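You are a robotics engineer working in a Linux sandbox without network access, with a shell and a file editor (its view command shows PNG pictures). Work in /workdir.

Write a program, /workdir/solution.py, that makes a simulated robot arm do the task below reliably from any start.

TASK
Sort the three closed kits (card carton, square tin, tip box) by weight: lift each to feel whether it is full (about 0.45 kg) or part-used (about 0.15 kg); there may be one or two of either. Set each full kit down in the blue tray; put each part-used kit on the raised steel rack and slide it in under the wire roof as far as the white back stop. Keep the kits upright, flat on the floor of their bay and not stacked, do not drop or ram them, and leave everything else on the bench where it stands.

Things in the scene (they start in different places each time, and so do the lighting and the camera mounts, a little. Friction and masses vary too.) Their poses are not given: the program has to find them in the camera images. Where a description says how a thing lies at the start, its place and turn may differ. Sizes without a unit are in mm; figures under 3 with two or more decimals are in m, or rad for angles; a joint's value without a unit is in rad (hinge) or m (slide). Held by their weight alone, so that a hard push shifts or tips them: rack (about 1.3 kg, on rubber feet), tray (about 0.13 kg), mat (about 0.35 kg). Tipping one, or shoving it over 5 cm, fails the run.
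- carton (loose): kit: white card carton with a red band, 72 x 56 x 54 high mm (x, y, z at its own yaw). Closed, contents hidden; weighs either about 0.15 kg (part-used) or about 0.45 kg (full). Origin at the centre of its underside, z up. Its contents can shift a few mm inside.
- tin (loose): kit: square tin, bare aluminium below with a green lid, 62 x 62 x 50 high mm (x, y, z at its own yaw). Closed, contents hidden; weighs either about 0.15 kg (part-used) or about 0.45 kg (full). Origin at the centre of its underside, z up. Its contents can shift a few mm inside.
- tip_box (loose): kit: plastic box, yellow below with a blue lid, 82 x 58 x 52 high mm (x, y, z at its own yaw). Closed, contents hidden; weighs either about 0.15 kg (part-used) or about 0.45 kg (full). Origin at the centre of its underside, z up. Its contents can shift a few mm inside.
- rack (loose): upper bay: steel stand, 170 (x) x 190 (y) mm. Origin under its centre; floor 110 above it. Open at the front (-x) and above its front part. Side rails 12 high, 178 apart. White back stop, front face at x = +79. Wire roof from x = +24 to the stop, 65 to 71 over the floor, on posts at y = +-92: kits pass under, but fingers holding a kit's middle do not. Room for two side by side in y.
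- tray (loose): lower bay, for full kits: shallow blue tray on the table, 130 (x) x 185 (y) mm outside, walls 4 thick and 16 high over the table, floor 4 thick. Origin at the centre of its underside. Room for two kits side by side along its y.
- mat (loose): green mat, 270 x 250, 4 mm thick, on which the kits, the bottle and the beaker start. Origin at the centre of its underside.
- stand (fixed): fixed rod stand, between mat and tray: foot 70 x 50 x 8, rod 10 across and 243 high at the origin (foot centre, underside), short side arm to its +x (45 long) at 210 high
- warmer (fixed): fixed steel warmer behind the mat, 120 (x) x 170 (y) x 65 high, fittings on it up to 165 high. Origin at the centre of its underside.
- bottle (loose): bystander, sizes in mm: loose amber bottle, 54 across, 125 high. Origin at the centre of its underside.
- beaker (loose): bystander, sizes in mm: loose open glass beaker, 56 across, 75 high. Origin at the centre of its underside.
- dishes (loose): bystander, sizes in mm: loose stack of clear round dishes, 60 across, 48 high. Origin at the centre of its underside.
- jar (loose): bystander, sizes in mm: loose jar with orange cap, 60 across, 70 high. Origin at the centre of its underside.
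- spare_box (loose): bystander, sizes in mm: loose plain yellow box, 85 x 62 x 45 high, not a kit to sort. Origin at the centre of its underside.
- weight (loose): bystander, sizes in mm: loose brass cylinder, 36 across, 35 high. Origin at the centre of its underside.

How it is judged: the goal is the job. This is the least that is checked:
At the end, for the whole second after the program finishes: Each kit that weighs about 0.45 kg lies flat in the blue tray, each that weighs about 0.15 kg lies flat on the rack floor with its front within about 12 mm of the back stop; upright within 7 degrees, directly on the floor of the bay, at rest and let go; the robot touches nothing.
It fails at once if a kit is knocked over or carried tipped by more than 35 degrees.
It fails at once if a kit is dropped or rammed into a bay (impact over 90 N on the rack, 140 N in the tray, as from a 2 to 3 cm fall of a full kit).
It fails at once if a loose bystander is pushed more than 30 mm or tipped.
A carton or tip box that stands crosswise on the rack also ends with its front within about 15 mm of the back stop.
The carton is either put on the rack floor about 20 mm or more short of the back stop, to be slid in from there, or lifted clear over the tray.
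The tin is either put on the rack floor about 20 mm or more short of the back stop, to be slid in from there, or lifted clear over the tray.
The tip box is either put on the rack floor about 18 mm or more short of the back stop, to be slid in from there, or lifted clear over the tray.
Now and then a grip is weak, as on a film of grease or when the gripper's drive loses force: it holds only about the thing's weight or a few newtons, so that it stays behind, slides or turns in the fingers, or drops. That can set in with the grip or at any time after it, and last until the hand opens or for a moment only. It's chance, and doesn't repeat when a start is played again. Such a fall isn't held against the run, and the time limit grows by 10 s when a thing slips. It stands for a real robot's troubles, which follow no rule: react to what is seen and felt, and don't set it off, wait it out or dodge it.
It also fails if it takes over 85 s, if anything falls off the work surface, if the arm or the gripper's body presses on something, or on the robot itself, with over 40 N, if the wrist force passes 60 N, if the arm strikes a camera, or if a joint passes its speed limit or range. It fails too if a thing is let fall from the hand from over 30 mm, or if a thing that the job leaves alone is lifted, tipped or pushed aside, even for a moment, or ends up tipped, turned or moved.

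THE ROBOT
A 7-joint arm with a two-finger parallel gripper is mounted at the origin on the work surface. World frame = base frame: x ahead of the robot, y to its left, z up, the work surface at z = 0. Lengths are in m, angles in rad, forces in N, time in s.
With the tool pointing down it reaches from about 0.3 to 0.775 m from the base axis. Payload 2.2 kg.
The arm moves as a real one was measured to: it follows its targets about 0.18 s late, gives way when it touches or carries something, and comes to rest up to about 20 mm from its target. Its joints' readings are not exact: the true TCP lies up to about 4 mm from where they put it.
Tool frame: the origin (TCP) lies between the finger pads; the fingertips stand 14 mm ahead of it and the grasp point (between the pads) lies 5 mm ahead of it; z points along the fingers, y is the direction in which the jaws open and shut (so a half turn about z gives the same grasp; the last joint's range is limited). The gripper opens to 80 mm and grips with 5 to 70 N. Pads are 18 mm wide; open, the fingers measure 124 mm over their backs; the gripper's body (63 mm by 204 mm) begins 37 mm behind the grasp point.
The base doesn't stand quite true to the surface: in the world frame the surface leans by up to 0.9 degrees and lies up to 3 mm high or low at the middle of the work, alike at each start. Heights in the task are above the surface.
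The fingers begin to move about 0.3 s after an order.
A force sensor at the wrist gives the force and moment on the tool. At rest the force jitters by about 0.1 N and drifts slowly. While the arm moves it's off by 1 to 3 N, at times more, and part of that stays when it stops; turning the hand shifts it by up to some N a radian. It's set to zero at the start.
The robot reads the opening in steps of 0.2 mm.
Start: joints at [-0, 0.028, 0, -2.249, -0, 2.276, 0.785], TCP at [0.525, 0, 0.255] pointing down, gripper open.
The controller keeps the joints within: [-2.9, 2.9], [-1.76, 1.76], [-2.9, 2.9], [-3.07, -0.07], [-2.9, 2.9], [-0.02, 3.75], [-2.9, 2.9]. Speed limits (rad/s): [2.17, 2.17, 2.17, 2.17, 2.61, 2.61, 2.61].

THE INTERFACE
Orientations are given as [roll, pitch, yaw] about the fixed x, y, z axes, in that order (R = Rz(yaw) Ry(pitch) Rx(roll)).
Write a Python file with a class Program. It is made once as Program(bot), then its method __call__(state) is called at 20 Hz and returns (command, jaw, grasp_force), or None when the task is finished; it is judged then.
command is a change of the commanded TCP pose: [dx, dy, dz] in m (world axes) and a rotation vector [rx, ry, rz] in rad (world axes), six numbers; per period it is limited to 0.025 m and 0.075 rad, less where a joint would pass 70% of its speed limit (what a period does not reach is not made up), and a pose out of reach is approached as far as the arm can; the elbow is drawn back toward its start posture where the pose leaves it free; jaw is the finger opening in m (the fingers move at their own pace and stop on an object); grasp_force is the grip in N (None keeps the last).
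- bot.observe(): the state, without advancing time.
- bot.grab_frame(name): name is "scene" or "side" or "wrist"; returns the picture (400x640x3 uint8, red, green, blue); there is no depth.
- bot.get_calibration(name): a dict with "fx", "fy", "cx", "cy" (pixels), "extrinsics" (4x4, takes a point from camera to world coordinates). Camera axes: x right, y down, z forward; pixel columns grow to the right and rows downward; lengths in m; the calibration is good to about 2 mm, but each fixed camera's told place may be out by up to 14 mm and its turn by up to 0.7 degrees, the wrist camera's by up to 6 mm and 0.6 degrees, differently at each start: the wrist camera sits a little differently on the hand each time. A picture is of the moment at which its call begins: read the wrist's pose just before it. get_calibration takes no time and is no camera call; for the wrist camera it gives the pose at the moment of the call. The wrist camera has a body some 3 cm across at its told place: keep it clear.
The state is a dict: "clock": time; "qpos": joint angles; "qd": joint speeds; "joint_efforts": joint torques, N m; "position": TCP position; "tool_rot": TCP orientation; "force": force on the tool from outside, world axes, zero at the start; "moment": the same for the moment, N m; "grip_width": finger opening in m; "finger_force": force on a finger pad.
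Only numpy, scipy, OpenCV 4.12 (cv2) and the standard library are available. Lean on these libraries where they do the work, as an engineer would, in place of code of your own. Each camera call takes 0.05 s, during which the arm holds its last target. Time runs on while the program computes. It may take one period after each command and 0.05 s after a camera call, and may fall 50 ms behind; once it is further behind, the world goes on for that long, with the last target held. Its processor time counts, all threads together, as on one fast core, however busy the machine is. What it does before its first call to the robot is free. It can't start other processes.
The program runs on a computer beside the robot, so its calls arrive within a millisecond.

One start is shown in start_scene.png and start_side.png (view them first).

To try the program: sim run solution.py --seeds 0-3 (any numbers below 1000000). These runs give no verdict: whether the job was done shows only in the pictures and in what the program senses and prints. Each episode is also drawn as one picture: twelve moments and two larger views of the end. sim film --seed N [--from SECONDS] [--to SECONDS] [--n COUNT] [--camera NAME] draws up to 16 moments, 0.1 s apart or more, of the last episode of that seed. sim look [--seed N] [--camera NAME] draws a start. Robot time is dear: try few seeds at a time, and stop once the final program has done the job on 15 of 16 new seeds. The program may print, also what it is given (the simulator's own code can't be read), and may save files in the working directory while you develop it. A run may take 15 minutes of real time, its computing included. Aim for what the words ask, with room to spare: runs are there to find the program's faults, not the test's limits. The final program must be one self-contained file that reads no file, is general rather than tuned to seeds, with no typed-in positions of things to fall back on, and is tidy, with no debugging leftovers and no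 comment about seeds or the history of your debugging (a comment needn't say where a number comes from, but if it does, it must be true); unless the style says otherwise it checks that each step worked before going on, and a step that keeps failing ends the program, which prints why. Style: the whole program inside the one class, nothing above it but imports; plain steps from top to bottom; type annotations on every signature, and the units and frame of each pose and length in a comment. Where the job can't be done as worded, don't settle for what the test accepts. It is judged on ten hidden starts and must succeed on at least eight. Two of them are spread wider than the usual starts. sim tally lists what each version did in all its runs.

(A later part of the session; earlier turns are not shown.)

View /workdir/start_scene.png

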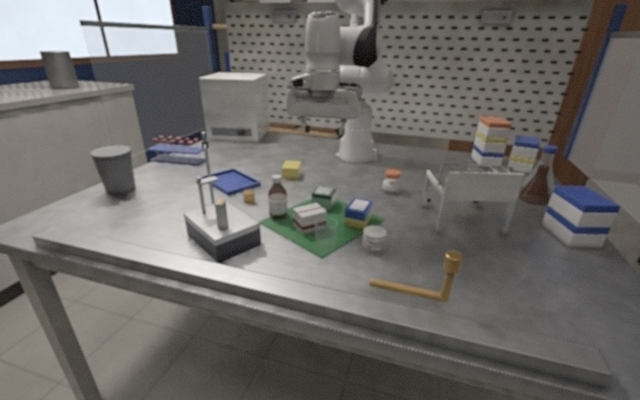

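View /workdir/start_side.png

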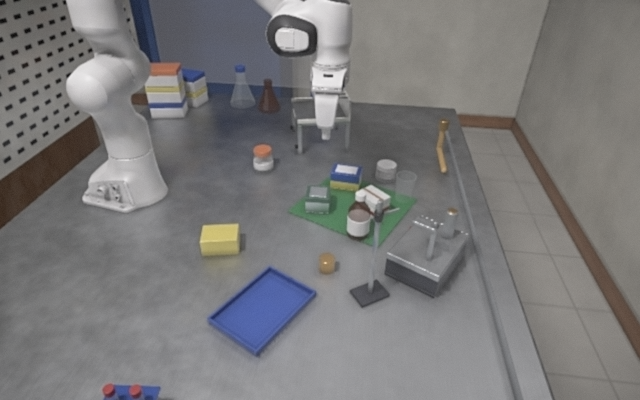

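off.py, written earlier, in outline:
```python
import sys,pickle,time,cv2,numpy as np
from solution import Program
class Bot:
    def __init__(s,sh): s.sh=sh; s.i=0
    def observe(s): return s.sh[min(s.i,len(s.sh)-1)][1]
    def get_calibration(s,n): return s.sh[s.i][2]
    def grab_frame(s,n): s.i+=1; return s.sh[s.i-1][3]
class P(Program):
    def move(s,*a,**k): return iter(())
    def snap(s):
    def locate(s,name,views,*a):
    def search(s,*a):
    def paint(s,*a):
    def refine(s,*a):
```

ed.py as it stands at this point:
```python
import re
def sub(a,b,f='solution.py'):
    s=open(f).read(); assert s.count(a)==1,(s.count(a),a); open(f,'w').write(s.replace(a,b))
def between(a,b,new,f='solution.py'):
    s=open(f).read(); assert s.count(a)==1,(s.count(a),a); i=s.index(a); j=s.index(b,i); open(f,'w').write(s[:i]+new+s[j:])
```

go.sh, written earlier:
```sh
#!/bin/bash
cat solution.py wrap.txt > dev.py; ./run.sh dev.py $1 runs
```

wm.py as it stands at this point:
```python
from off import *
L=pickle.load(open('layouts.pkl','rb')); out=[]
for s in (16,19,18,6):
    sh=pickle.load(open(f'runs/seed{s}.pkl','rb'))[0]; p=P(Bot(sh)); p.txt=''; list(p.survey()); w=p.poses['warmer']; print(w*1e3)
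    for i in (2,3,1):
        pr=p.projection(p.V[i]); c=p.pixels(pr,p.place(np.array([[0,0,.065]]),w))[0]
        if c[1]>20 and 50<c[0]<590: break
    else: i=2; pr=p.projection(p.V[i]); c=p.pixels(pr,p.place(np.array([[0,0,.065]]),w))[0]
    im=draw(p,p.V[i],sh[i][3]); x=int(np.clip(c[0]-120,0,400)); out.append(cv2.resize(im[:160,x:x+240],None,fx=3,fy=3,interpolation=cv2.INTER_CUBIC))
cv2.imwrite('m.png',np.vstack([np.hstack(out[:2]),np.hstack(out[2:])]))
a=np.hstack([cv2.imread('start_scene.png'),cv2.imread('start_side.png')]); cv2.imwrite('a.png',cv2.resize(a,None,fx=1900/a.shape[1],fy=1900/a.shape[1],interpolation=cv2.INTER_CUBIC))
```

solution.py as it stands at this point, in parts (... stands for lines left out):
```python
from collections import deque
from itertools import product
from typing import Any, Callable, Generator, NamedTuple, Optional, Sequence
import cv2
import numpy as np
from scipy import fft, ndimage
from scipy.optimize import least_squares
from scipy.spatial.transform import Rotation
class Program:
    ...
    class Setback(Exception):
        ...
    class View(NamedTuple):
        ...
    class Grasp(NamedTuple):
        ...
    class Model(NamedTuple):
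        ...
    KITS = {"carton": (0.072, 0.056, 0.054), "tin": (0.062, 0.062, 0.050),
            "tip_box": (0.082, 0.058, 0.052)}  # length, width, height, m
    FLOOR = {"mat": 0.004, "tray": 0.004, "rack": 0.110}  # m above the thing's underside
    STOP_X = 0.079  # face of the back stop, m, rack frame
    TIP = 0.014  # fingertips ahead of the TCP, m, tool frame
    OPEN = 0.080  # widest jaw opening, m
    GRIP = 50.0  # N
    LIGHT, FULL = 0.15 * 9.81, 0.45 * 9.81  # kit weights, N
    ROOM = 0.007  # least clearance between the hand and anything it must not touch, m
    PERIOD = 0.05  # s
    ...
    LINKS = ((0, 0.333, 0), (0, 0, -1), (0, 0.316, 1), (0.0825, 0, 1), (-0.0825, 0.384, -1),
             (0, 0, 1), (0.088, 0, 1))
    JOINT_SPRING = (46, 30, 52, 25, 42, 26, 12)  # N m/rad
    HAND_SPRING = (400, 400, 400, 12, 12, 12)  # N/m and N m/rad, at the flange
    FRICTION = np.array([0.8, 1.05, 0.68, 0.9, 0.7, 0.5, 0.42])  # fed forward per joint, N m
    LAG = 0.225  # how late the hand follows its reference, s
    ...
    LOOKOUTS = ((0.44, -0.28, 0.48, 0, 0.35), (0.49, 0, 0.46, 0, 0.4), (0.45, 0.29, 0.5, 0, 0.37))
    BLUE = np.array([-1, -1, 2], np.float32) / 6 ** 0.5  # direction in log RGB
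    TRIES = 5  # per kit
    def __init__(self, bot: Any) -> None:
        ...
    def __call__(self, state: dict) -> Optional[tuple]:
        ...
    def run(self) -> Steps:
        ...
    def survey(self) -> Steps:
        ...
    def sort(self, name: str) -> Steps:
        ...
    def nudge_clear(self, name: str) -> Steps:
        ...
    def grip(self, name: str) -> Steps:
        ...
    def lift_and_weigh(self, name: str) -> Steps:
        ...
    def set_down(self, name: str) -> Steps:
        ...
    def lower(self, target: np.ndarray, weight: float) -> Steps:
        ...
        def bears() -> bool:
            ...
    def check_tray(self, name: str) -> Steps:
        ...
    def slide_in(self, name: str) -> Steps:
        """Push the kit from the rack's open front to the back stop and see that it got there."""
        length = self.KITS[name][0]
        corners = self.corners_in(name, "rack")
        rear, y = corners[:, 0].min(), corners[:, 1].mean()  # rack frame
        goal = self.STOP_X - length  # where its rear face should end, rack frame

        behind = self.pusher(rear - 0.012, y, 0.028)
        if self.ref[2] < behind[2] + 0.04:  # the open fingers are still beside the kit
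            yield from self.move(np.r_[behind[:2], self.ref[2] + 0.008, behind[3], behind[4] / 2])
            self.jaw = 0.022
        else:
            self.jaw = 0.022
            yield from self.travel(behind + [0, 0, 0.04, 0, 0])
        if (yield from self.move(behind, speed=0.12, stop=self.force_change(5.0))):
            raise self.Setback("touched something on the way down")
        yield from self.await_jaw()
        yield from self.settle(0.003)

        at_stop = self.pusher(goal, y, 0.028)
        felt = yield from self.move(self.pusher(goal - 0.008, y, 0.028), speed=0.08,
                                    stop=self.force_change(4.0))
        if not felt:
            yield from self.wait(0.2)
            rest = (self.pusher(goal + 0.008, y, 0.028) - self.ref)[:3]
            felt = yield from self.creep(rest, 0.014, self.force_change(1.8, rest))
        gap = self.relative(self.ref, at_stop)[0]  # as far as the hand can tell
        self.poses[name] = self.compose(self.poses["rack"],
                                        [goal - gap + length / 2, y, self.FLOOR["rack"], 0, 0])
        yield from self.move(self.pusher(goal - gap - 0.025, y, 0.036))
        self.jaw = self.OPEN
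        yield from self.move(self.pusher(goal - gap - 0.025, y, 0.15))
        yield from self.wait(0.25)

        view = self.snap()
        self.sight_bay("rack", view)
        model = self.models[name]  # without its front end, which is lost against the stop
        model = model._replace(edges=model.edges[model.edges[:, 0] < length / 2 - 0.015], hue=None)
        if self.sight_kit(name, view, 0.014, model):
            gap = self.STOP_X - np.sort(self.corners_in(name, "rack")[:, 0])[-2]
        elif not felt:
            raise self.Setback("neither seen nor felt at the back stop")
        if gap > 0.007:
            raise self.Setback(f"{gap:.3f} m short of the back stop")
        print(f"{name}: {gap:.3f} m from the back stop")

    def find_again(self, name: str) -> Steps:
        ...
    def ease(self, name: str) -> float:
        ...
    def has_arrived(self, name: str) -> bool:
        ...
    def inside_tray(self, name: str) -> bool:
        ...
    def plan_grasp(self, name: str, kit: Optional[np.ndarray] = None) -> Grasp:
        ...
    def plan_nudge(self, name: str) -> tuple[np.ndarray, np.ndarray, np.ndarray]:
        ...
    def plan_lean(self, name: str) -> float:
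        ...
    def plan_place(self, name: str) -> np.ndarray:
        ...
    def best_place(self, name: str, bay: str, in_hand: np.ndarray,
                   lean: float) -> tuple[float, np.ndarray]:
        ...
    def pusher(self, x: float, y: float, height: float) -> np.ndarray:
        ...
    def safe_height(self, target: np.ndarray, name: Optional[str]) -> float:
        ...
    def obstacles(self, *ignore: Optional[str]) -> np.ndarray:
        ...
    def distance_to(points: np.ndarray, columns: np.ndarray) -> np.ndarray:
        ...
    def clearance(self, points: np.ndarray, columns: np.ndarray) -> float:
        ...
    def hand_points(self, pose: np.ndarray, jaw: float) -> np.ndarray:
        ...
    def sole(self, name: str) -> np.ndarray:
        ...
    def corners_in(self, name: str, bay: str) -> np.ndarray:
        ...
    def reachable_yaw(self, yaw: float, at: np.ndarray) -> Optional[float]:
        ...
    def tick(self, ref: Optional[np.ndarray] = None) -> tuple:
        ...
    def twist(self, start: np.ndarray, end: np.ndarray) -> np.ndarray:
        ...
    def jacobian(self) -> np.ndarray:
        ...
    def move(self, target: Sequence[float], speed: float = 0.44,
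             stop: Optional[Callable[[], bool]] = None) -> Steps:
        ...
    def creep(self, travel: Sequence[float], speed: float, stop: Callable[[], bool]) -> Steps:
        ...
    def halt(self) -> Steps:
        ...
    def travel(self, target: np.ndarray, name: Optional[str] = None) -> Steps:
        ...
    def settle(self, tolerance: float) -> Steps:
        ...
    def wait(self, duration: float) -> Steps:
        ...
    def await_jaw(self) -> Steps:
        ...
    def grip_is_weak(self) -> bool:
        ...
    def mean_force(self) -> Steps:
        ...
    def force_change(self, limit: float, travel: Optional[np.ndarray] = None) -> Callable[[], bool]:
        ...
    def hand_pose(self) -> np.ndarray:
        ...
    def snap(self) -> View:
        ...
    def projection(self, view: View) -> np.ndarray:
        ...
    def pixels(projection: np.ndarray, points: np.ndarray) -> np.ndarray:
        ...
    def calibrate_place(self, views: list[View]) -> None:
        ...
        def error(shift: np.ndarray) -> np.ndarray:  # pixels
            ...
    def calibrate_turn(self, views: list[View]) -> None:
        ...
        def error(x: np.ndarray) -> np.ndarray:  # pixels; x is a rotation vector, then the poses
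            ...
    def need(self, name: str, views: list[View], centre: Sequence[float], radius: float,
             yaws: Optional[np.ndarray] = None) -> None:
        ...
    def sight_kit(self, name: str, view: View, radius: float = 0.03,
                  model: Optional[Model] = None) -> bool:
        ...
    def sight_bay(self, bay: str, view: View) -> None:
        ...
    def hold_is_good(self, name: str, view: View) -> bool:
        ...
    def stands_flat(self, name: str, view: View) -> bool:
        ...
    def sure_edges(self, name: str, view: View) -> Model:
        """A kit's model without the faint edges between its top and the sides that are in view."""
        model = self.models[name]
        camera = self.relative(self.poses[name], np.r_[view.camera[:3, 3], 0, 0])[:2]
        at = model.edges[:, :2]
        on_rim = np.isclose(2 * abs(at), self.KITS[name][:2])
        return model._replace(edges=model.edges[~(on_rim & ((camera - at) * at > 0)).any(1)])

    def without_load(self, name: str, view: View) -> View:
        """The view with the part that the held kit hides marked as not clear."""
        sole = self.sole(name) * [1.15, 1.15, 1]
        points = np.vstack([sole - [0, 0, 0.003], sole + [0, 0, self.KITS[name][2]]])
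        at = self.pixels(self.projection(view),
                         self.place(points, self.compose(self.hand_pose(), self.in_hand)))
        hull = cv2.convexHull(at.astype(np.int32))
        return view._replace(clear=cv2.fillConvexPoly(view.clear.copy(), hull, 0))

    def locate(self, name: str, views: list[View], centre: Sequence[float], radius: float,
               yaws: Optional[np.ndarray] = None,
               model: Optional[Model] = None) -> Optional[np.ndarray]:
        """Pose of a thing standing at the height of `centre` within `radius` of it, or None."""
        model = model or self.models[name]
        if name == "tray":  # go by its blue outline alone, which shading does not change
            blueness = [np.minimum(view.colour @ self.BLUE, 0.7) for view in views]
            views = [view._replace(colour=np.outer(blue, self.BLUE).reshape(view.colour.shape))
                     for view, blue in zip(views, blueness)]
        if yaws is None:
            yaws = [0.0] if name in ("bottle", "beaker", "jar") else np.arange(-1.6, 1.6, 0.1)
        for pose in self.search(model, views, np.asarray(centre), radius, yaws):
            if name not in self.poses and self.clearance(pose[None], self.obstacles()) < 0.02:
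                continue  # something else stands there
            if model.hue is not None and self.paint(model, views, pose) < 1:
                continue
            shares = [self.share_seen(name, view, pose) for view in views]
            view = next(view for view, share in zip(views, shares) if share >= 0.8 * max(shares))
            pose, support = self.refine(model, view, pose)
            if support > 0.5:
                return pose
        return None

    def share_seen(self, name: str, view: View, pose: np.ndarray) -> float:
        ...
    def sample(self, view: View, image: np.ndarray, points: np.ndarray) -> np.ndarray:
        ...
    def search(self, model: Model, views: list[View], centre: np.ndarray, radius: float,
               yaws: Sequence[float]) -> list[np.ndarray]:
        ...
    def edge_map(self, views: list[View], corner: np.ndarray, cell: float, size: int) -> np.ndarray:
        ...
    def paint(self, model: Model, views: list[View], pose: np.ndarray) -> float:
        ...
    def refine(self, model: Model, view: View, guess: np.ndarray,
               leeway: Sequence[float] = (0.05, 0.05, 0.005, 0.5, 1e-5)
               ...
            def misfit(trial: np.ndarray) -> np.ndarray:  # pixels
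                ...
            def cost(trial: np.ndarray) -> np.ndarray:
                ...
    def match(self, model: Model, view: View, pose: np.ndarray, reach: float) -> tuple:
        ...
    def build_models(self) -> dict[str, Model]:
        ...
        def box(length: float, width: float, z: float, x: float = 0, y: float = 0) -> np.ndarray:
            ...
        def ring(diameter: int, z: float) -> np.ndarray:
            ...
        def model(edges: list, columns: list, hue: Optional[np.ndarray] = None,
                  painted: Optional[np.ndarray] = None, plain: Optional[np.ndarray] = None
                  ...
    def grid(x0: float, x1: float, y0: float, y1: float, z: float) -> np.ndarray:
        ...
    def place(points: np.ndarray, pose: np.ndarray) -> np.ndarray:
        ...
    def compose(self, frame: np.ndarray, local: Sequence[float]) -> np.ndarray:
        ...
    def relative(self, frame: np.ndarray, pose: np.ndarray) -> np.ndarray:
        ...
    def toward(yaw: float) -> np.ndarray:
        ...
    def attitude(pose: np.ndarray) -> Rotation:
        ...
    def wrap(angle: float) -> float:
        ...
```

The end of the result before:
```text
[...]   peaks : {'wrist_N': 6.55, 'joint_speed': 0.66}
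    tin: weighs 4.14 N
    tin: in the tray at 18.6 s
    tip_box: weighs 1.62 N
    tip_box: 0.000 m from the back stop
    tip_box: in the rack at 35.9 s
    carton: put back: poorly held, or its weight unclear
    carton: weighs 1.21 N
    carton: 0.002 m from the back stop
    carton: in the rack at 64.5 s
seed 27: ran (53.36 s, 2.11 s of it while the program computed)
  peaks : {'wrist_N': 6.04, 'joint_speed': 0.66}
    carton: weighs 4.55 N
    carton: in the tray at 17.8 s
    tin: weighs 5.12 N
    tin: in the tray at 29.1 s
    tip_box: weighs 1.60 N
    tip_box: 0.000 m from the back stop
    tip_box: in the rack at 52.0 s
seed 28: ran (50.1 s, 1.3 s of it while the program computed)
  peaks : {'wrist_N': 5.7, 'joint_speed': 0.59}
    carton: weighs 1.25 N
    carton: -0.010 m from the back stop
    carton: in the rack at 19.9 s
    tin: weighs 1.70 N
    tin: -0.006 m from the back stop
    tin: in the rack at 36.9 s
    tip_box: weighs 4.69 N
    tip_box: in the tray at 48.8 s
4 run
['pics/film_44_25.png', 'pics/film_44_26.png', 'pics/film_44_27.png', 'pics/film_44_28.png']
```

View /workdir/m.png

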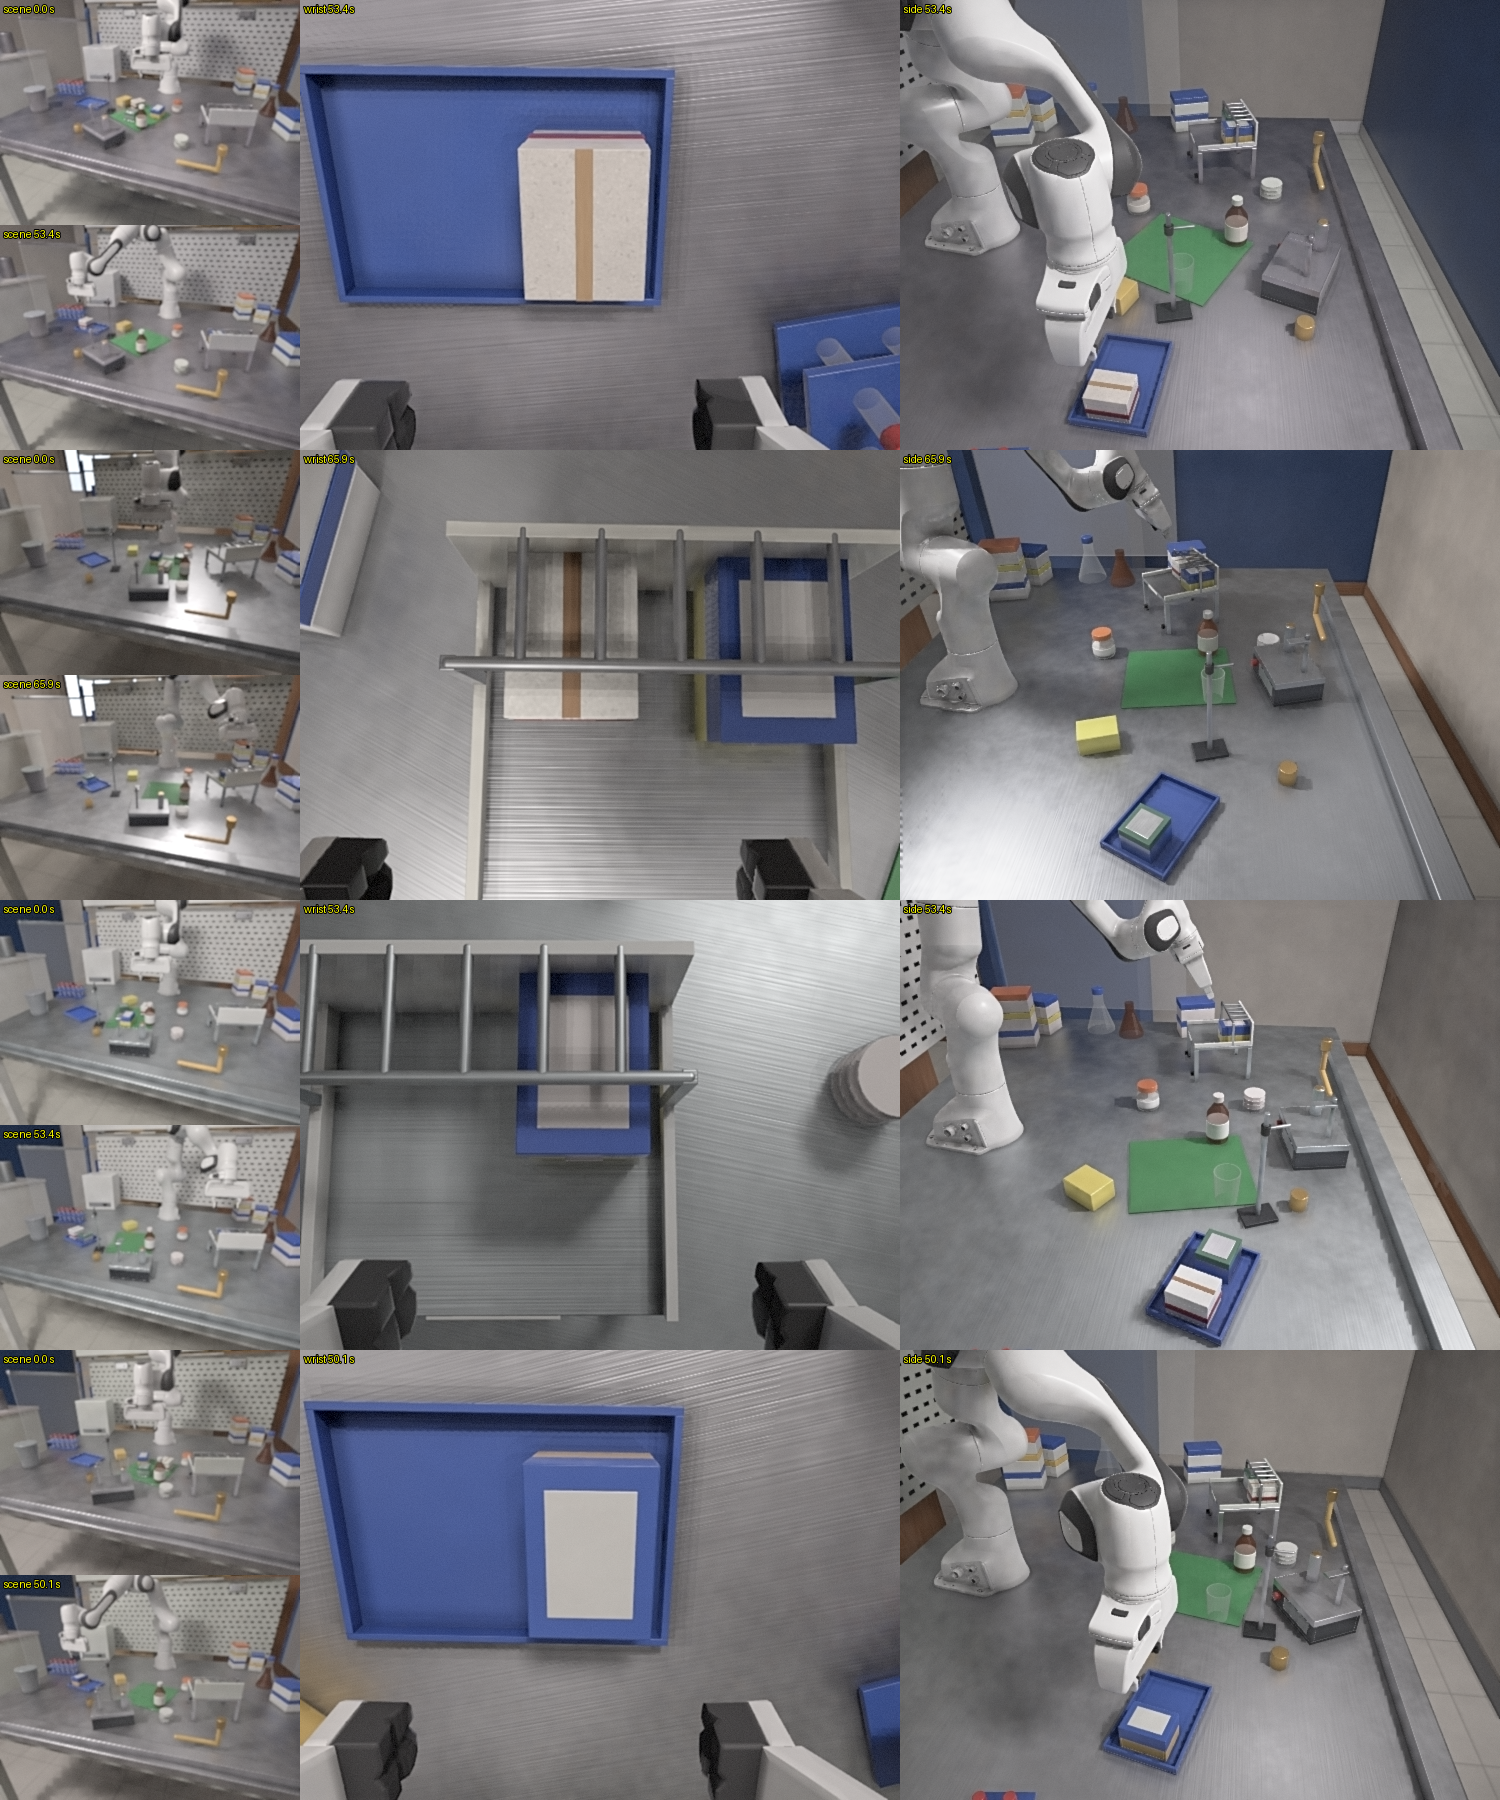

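```bash
cd /workdir && ./go.sh 28 | grep stop; cat > gp.py <<'E'
from off import *
import glob
out=[];R=[]
for f in sorted(glob.glob('runs/seed*.pkl')):
    sh,log,ev,mount,poses=pickle.load(open(f,'rb')); p=Program(Bot(sh))
    if np.shape(mount)==(3,): p.mount[:3,3]=-mount
    else: p.mount=mount
    for (k0,n0,c0,rack,s0),(k,n,c,q,s) in zip(ev,ev[1:]):
        if not(k>4 and k0==k and n0=='rack' and n in p.KITS and rack is not None): continue
        p.bot.i=k; p.state=sh[k][1]; v=p.snap(); m=p.models[n]; L=p.KITS[n][0]; p.poses['rack']=rack; r=[]
        bar=p.place(np.array([[x,y,z] for x in(.0235,.0305) for y in(-.1,.1) for z in(.176,.18)]),rack)
        v2=v._replace(clear=cv2.fillConvexPoly(v.clear.copy(),cv2.convexHull(p.pixels(p.projection(v),bar).astype(np.int32)),0))
        for vv,cut in ((v,1),(v,0),(v2,1),(v2,0)):
            p.poses[n]=np.r_[c,rack[3],0]
            mm=m._replace(edges=m.edges[m.edges[:,0]<L/2-.015] if cut else m.edges,hue=None)
            r.append((p.STOP_X-np.sort(p.corners_in(n,'rack')[:,0])[-2])*1e3 if p.sight_kit(n,vv,.014,mm) else np.nan)
        print(f,k,f'{n:8}',np.array(r))
        u=p.pixels(p.projection(v),c[None]+[0,0,.05])[0].astype(int); im=draw(p,v,sh[k][3]); del p.poses[n]
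        x=np.clip(u[0]-110,0,420); y=np.clip(u[1]-110,0,180); out.append(cv2.resize(im[y:y+220,x:x+220],(320,320)))
while len(out)%6: out.append(out[0]*0)
cv2.imwrite('m.png',np.vstack([np.hstack(out[i:i+6]) for i in range(0,len(out),6)]))
E
OMP_NUM_THREADS=1 python3 gp.py
```

View /workdir/m.png

```text
    carton: -0.010 m from the back stop
    tin: -0.006 m from the back stop
Traceback (most recent call last):
  File "/workdir/gp.py", line 5, in <module>
    sh,log,ev,mount,poses=pickle.load(open(f,'rb')); p=Program(Bot(sh))
                                                       ~~~~~~~^^^^^^^^^
  File "/workdir/solution.py", line 81, in __init__
    self.state = bot.observe()
                 ~~~~~~~~~~~^^
  File "/workdir/off.py", line 7, in observe
    def observe(s): return s.sh[min(s.i,len(s.sh)-1)][1]
                           ~~~~^^^^^^^^^^^^^^^^^^^^^^
IndexError: list index out of range
```

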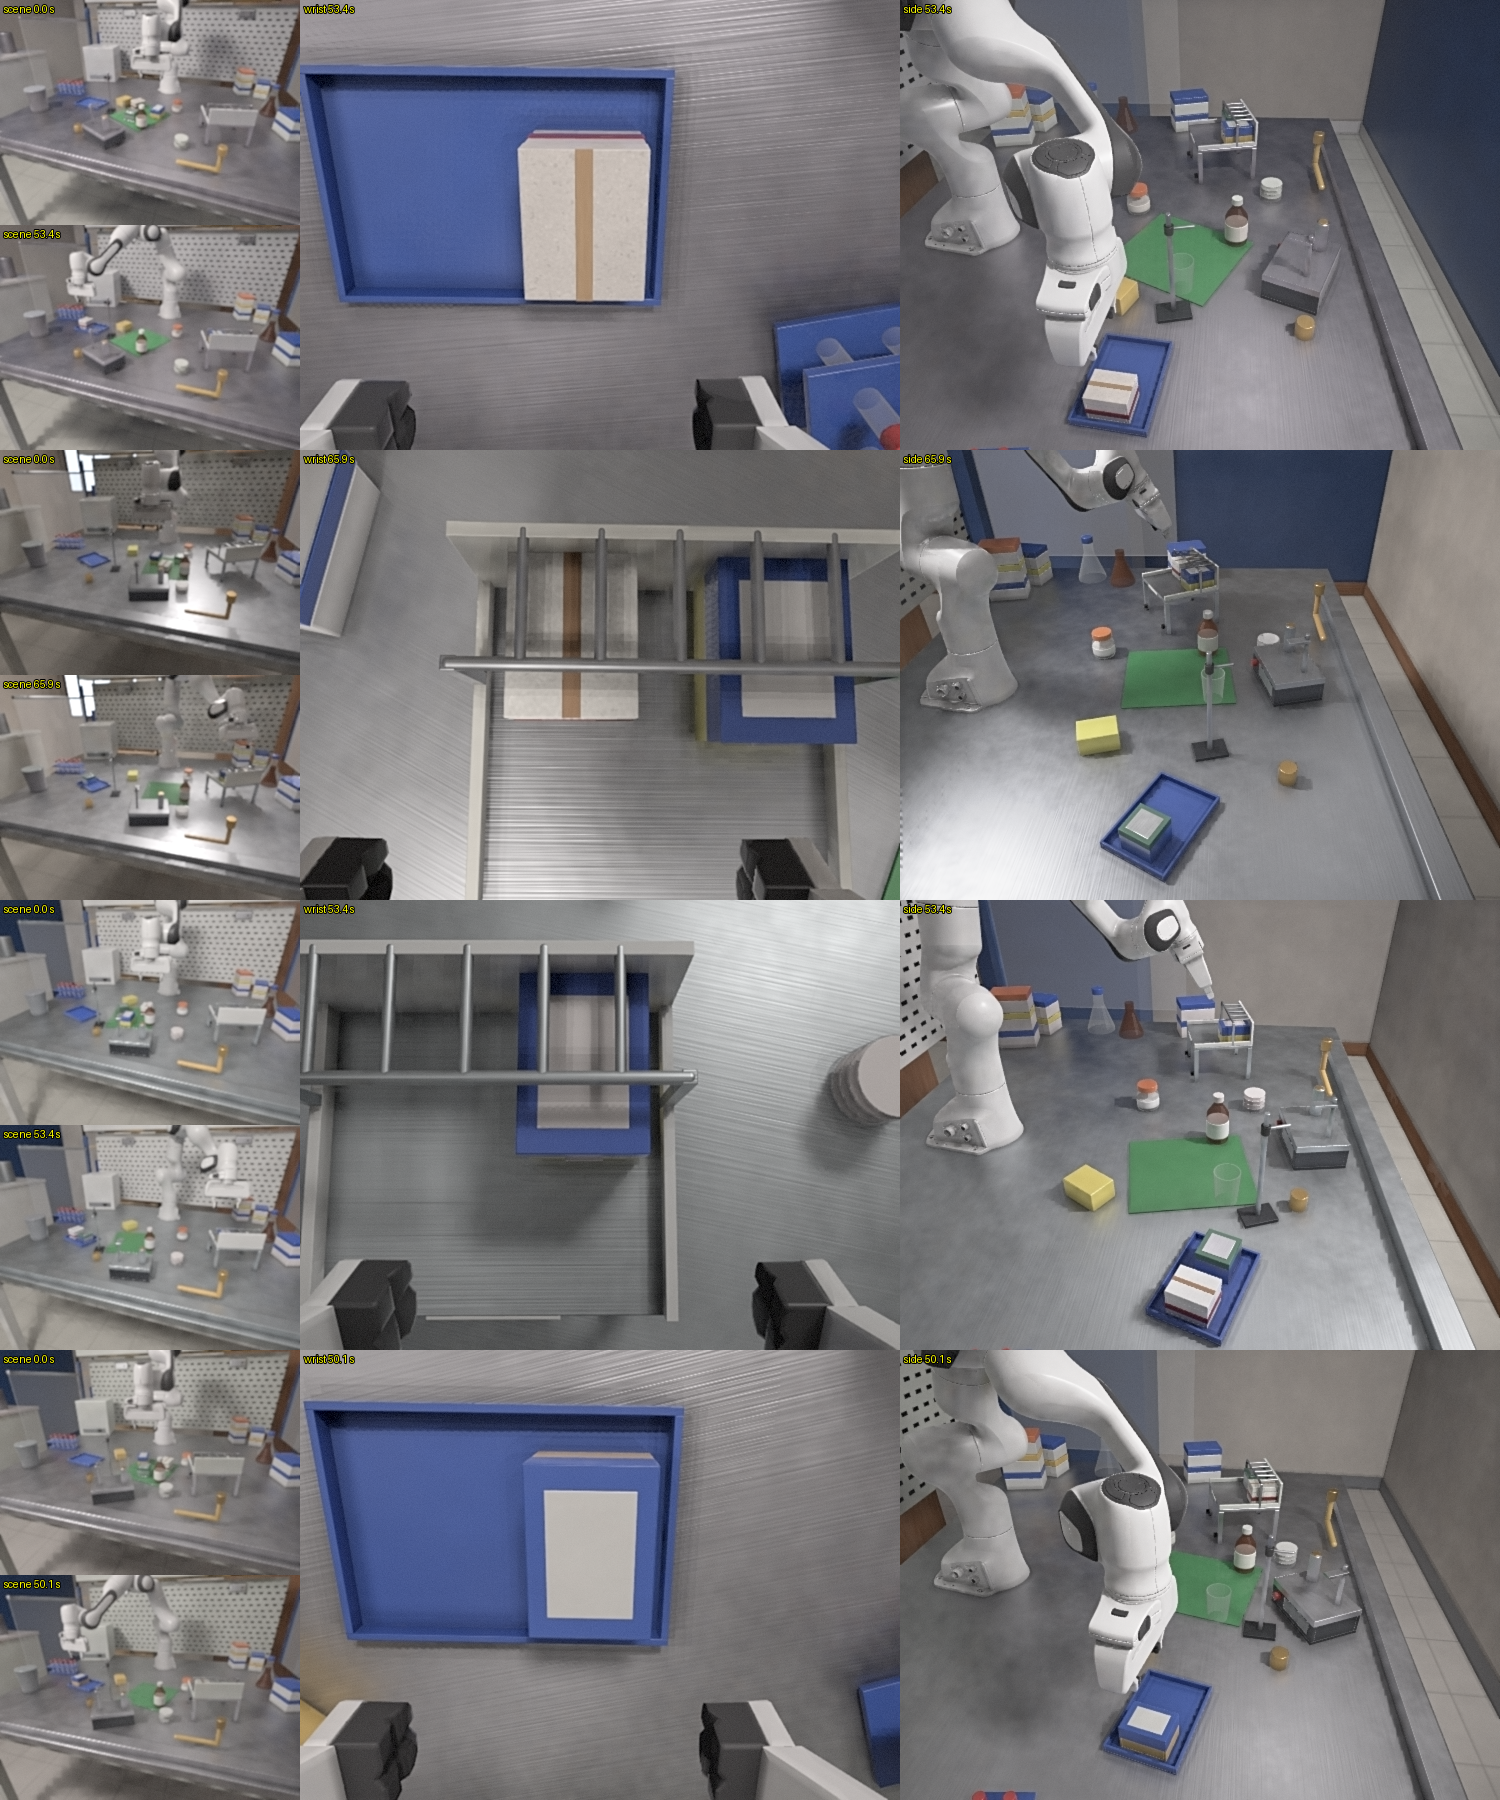

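```bash
cd /workdir && rm runs/seed100.pkl; OMP_NUM_THREADS=1 python3 gp.py
```

View /workdir/m.png

```text
runs/seed15.pkl 12 tip_box  [0.6 0.6 0.6 0.6]
runs/seed15.pkl 17 tin      [-5.8 -8.8 -0.5 -0.4]
runs/seed16.pkl 11 tin      [-0.4 -0.3 -0.2 -0.3]
runs/seed16.pkl 17 tip_box  [-0.9 -1.  -0.7 -1. ]
runs/seed17.pkl 7 carton   [1.8 1.8 1.7 1.7]
runs/seed17.pkl 11 tin      [-10.5   0.7   0.9   0.9]
runs/seed18.pkl 11 tip_box  [0.5 0.6 0.5 0.6]
runs/seed18.pkl 17 carton   [1.6 1.6 1.5 1.6]
runs/seed19.pkl 12 tip_box  [-1.  -1.  -1.  -0.9]
runs/seed19.pkl 17 tin      [-13.9  -0.6  -0.6  -0.6]
runs/seed20.pkl 11 carton   [ 3.2 -6.7  3.2 -6.8]
runs/seed21.pkl 16 tip_box  [-0.2 -0.3 -0.2 -0.3]
runs/seed22.pkl 7 tin      [-7.9 -7.6 -0.4 -0.4]
runs/seed23.pkl 11 tin      [1.3 1.6 1.5 1.7]
runs/seed24.pkl 7 carton   [-12.1   2.9 -12.1   2.3]
runs/seed24.pkl 11 tip_box  [-0.1 -0.1 -0.1 -0.1]
runs/seed28.pkl 7 carton   [-10.1   1.8 -10.1   1.8]
runs/seed28.pkl 11 tin      [-6.4  1.6  1.9  1.7]
runs/seed6.pkl 18 tip_box  [52.4 52.4 52.4 52.4]
runs/seed6.pkl 23 tip_box  [-0.4 -0.3 -0.3 -0.3]
runs/seed7.pkl 9 tip_box  [2.3 2.4 2.3 2.4]
runs/seed7.pkl 19 carton   [0.6 0.6 0.6 0.6]
runs/seed8.pkl 16 tip_box  [-0.2 -0.2 -0.2 -0.2]
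runs/seed9.pkl 7 tip_box  [1.9 1.7 1.9 1.8]
runs/seed9.pkl 15 carton   [4. 4. 4. 4.]
```

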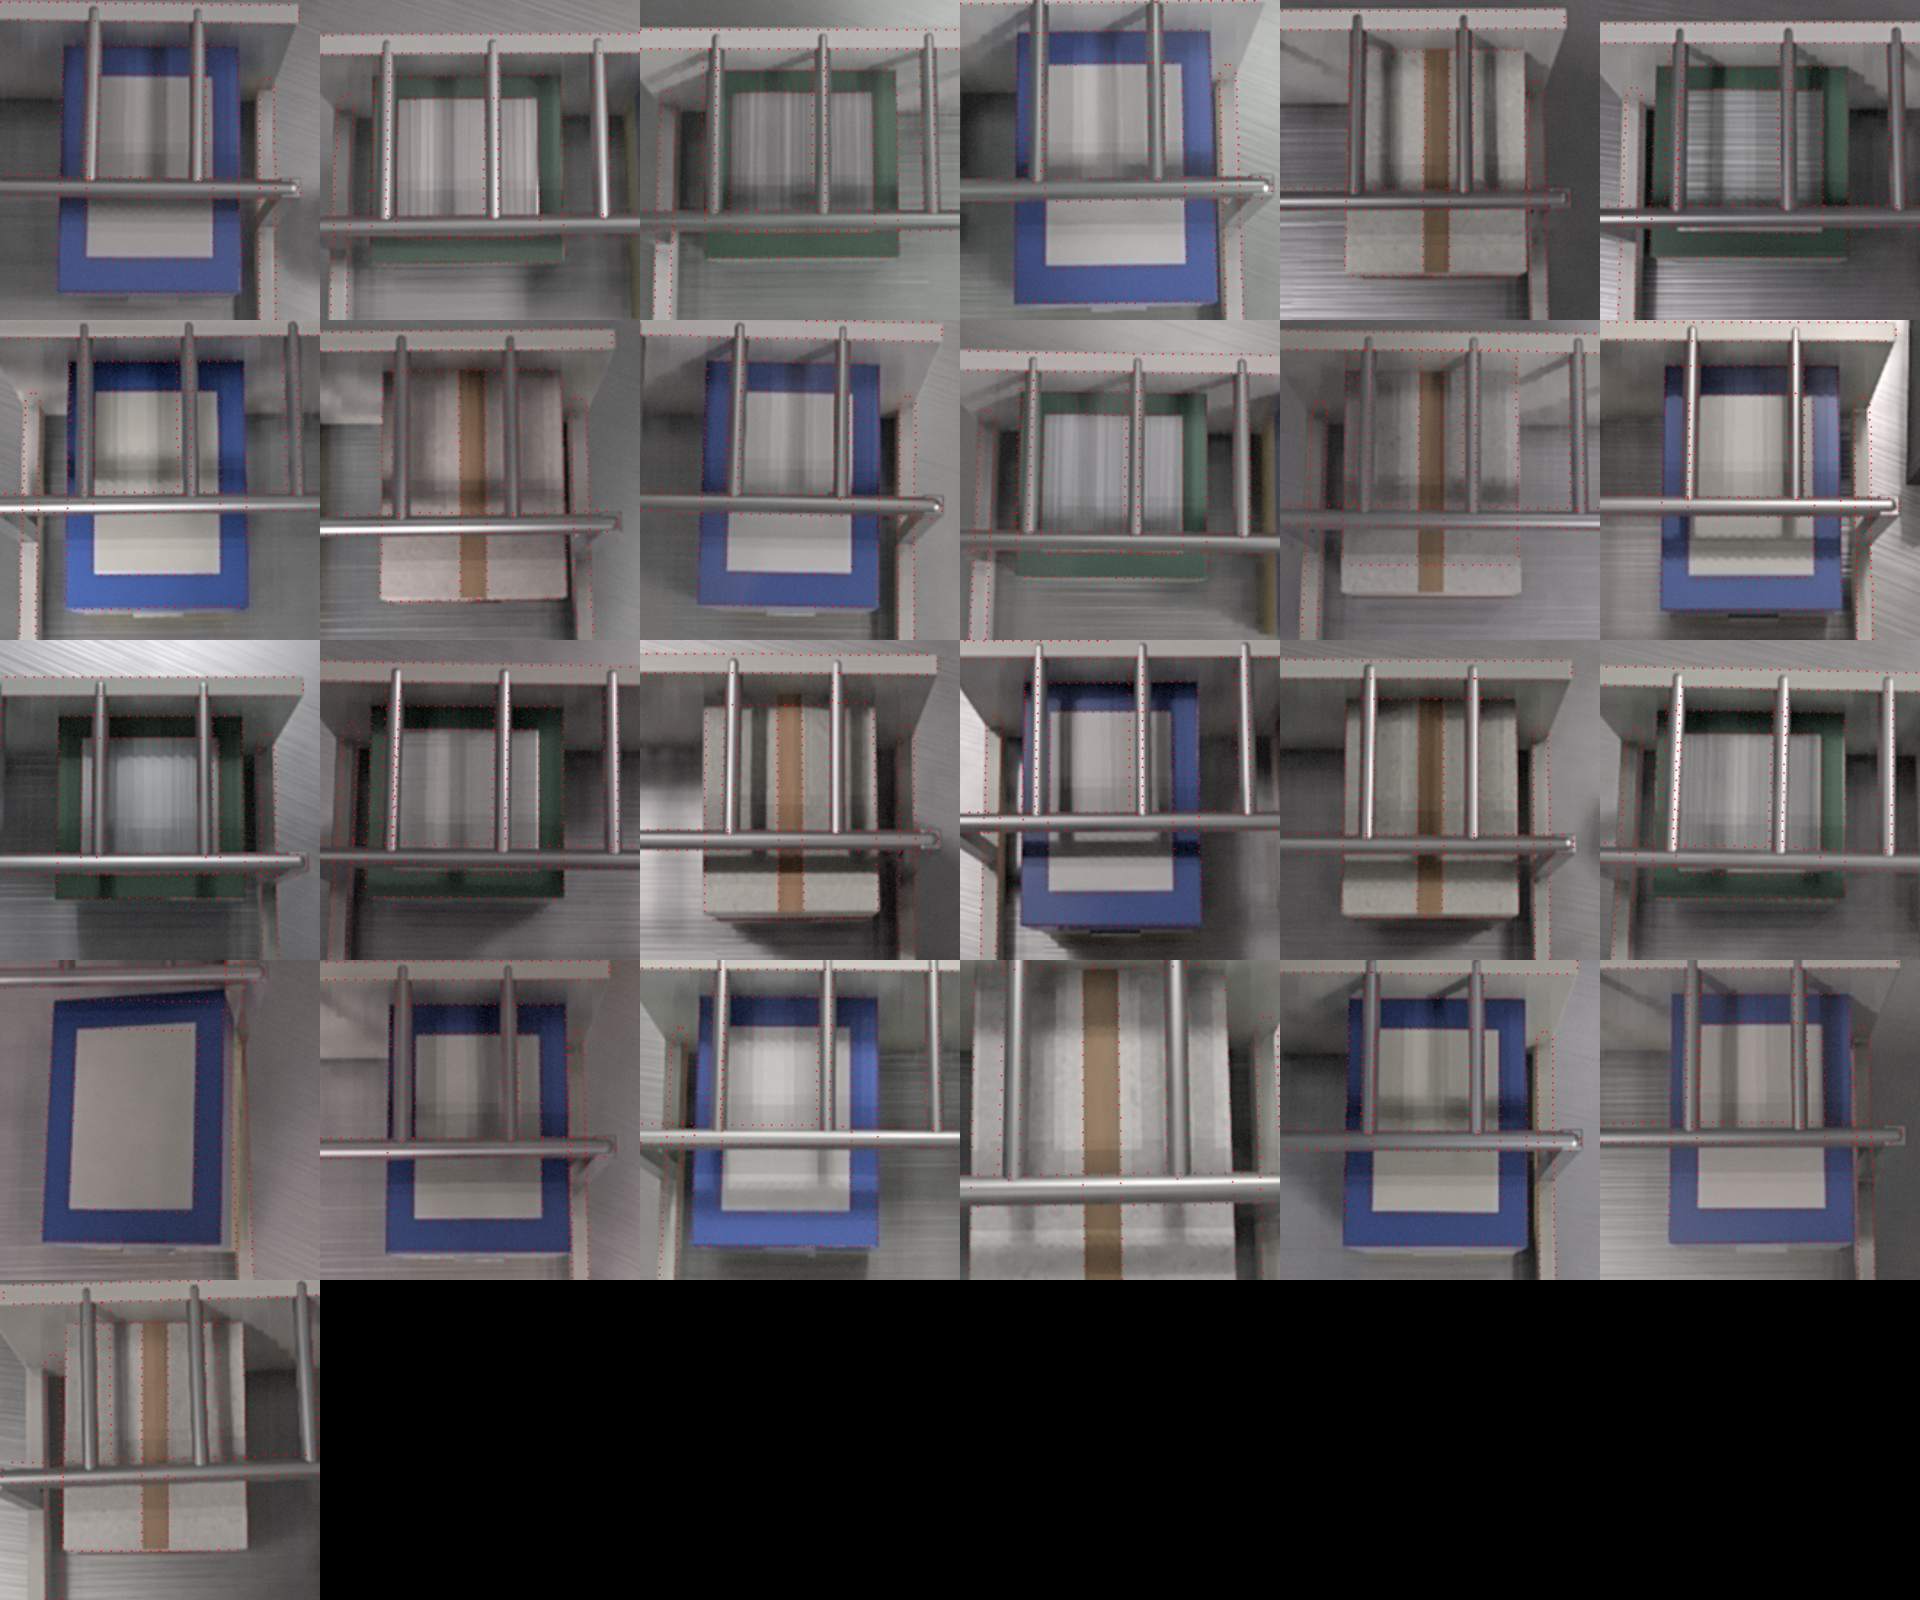

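```bash
cd /workdir && cat > e9.py <<'E'
from ed import *
between('''        self.poses[name] = self.compose(self.poses["rack"],
                                        [goal - gap''','''        yield from self.move(self.pusher(goal - gap - 0.025, y, 0.036))''','')
between('''        model = self.models[name]  # without its front''','''        if gap > 0.007:''','''        seen = self.gap_to_stop(name, view, gap, y)
        if seen is None and not felt:
            raise self.Setback("neither seen nor felt at the back stop")
        gap = gap if seen is None else seen
''')
sub('''        print(f"{name}: {gap:.3f} m from the back stop")''','''        print(f"{name}: {'felt' if seen is None else 'seen'} {gap:.3f} m from the back stop")''')
between('''    def without_load(''','''    def locate(''','''    def gap_to_stop(self, name: str, view: View, guess: float, y: float) -> Optional[float]:
        """Gap seen between the back stop and a kit pushed in at y (rack frame), or None."""
        rack = self.poses["rack"]
        x = self.STOP_X - self.KITS[name][0] / 2 - max(guess, 0.008)  # no use looking past the stop
        self.poses[name] = self.compose(rack, [x, y, self.FLOOR["rack"], 0, 0])
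        bar = np.array(list(product((0.0235, 0.0305), (-0.1, 0.1), (0.176, 0.18))))  # of the roof
        if not self.sight_kit(name, self.hide(view, self.place(bar, rack)), 0.013,
                              self.models[name]._replace(hue=None)):
            return None
        gap = self.STOP_X - np.sort(self.corners_in(name, "rack")[:, 0])[-2]
        return gap if gap > -0.004 else None

    def without_load(self, name: str, view: View) -> View:
        """The view with the part that the held kit hides marked as not clear."""
        sole = self.sole(name) * [1.15, 1.15, 1]
        points = np.vstack([sole - [0, 0, 0.003], sole + [0, 0, self.KITS[name][2]]])
        return self.hide(view, self.place(points, self.compose(self.hand_pose(), self.in_hand)))

    def hide(self, view: View, points: np.ndarray) -> View:
        """The view with the outline of some world points marked as not clear."""
        hull = cv2.convexHull(self.pixels(self.projection(view), points).astype(np.int32))
        return view._replace(clear=cv2.fillConvexPoly(view.clear.copy(), hull, 0))

''')
E
python3 e9.py; cat > gp2.py <<'E'
from off import *
import glob
for f in sorted(glob.glob('runs/seed*.pkl')):
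    sh,log,ev,mount,poses=pickle.load(open(f,'rb')); p=Program(Bot(sh))
    if np.shape(mount)==(3,): p.mount[:3,3]=-mount
    else: p.mount=mount
    last=None
    for (k0,n0,c0,rack,s0),(k,n,c,q,s) in zip(ev,ev[1:]):
        if not(k>4 and k0==k and n0=='rack' and n in p.KITS and rack is not None): continue
        p.bot.i=k; p.state=sh[k][1]; v=p.snap(); p.poses['rack']=rack
        y=p.relative(np.r_[c0,rack[3],0],np.r_[c,0,0])[1]; g=p.gap_to_stop(n,v,0.001,y)
        print(f[5:-4],n,None if g is None else round(g*1e3,1),end=' | ')
print()
out=[]
for s in (20,7,21,6):
    sh,log,ev,mount,poses=pickle.load(open(f'runs/seed{s}.pkl','rb')); p=Program(Bot(sh))
    if np.shape(mount)==(3,): p.mount[:3,3]=-mount
    else: p.mount=mount
    ks=[1]+[k for k,n,*_ in ev if n=='tray' and k>4][1:2]
    for k in ks:
        p.bot.i=k; v=p.snap(); im=sh[k][3][...,::-1].copy()
        for x in np.arange(.2,.45,.05):
            for y in np.arange(-.7,-.45,.05):
                u=p.pixels(p.projection(v),np.array([[x,y,0.]]))[0].astype(int); cv2.circle(im,tuple(map(int,u)),2,(0,255,255),-1)
                if abs(x-.35)<.01 and abs(y+.55)<.01: cv2.circle(im,tuple(map(int,u)),5,(0,0,255),1)
        out.append(cv2.resize(im[160:,400:],None,fx=2,fy=2))
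cv2.imwrite('m.png',np.vstack([np.hstack(out[:4]),np.hstack(out[4:])]))
E
OMP_NUM_THREADS=1 python3 gp2.py
```

View /workdir/m.png

```text
seed15 tip_box 0.6 | seed15 tin -0.5 | seed16 tin -0.3 | seed16 tip_box -1.0 | seed17 carton 1.7 | seed17 tin 1.0 | seed18 tip_box 0.5 | seed18 carton 1.6 | seed19 tip_box -0.9 | seed19 tin -0.6 | seed20 carton 3.2 | seed21 tip_box -0.3 | seed22 tin -0.4 | seed23 tin 1.7 | seed24 carton 0.5 | seed24 tip_box -0.1 | seed28 carton 1.8 | seed28 tin 1.7 | seed6 tip_box 13.2 | seed6 tip_box -0.3 | seed7 tip_box 2.4 | seed7 carton 0.6 | seed8 tip_box -0.2 | seed9 tip_box 1.7 | seed9 carton 4.0 |
```

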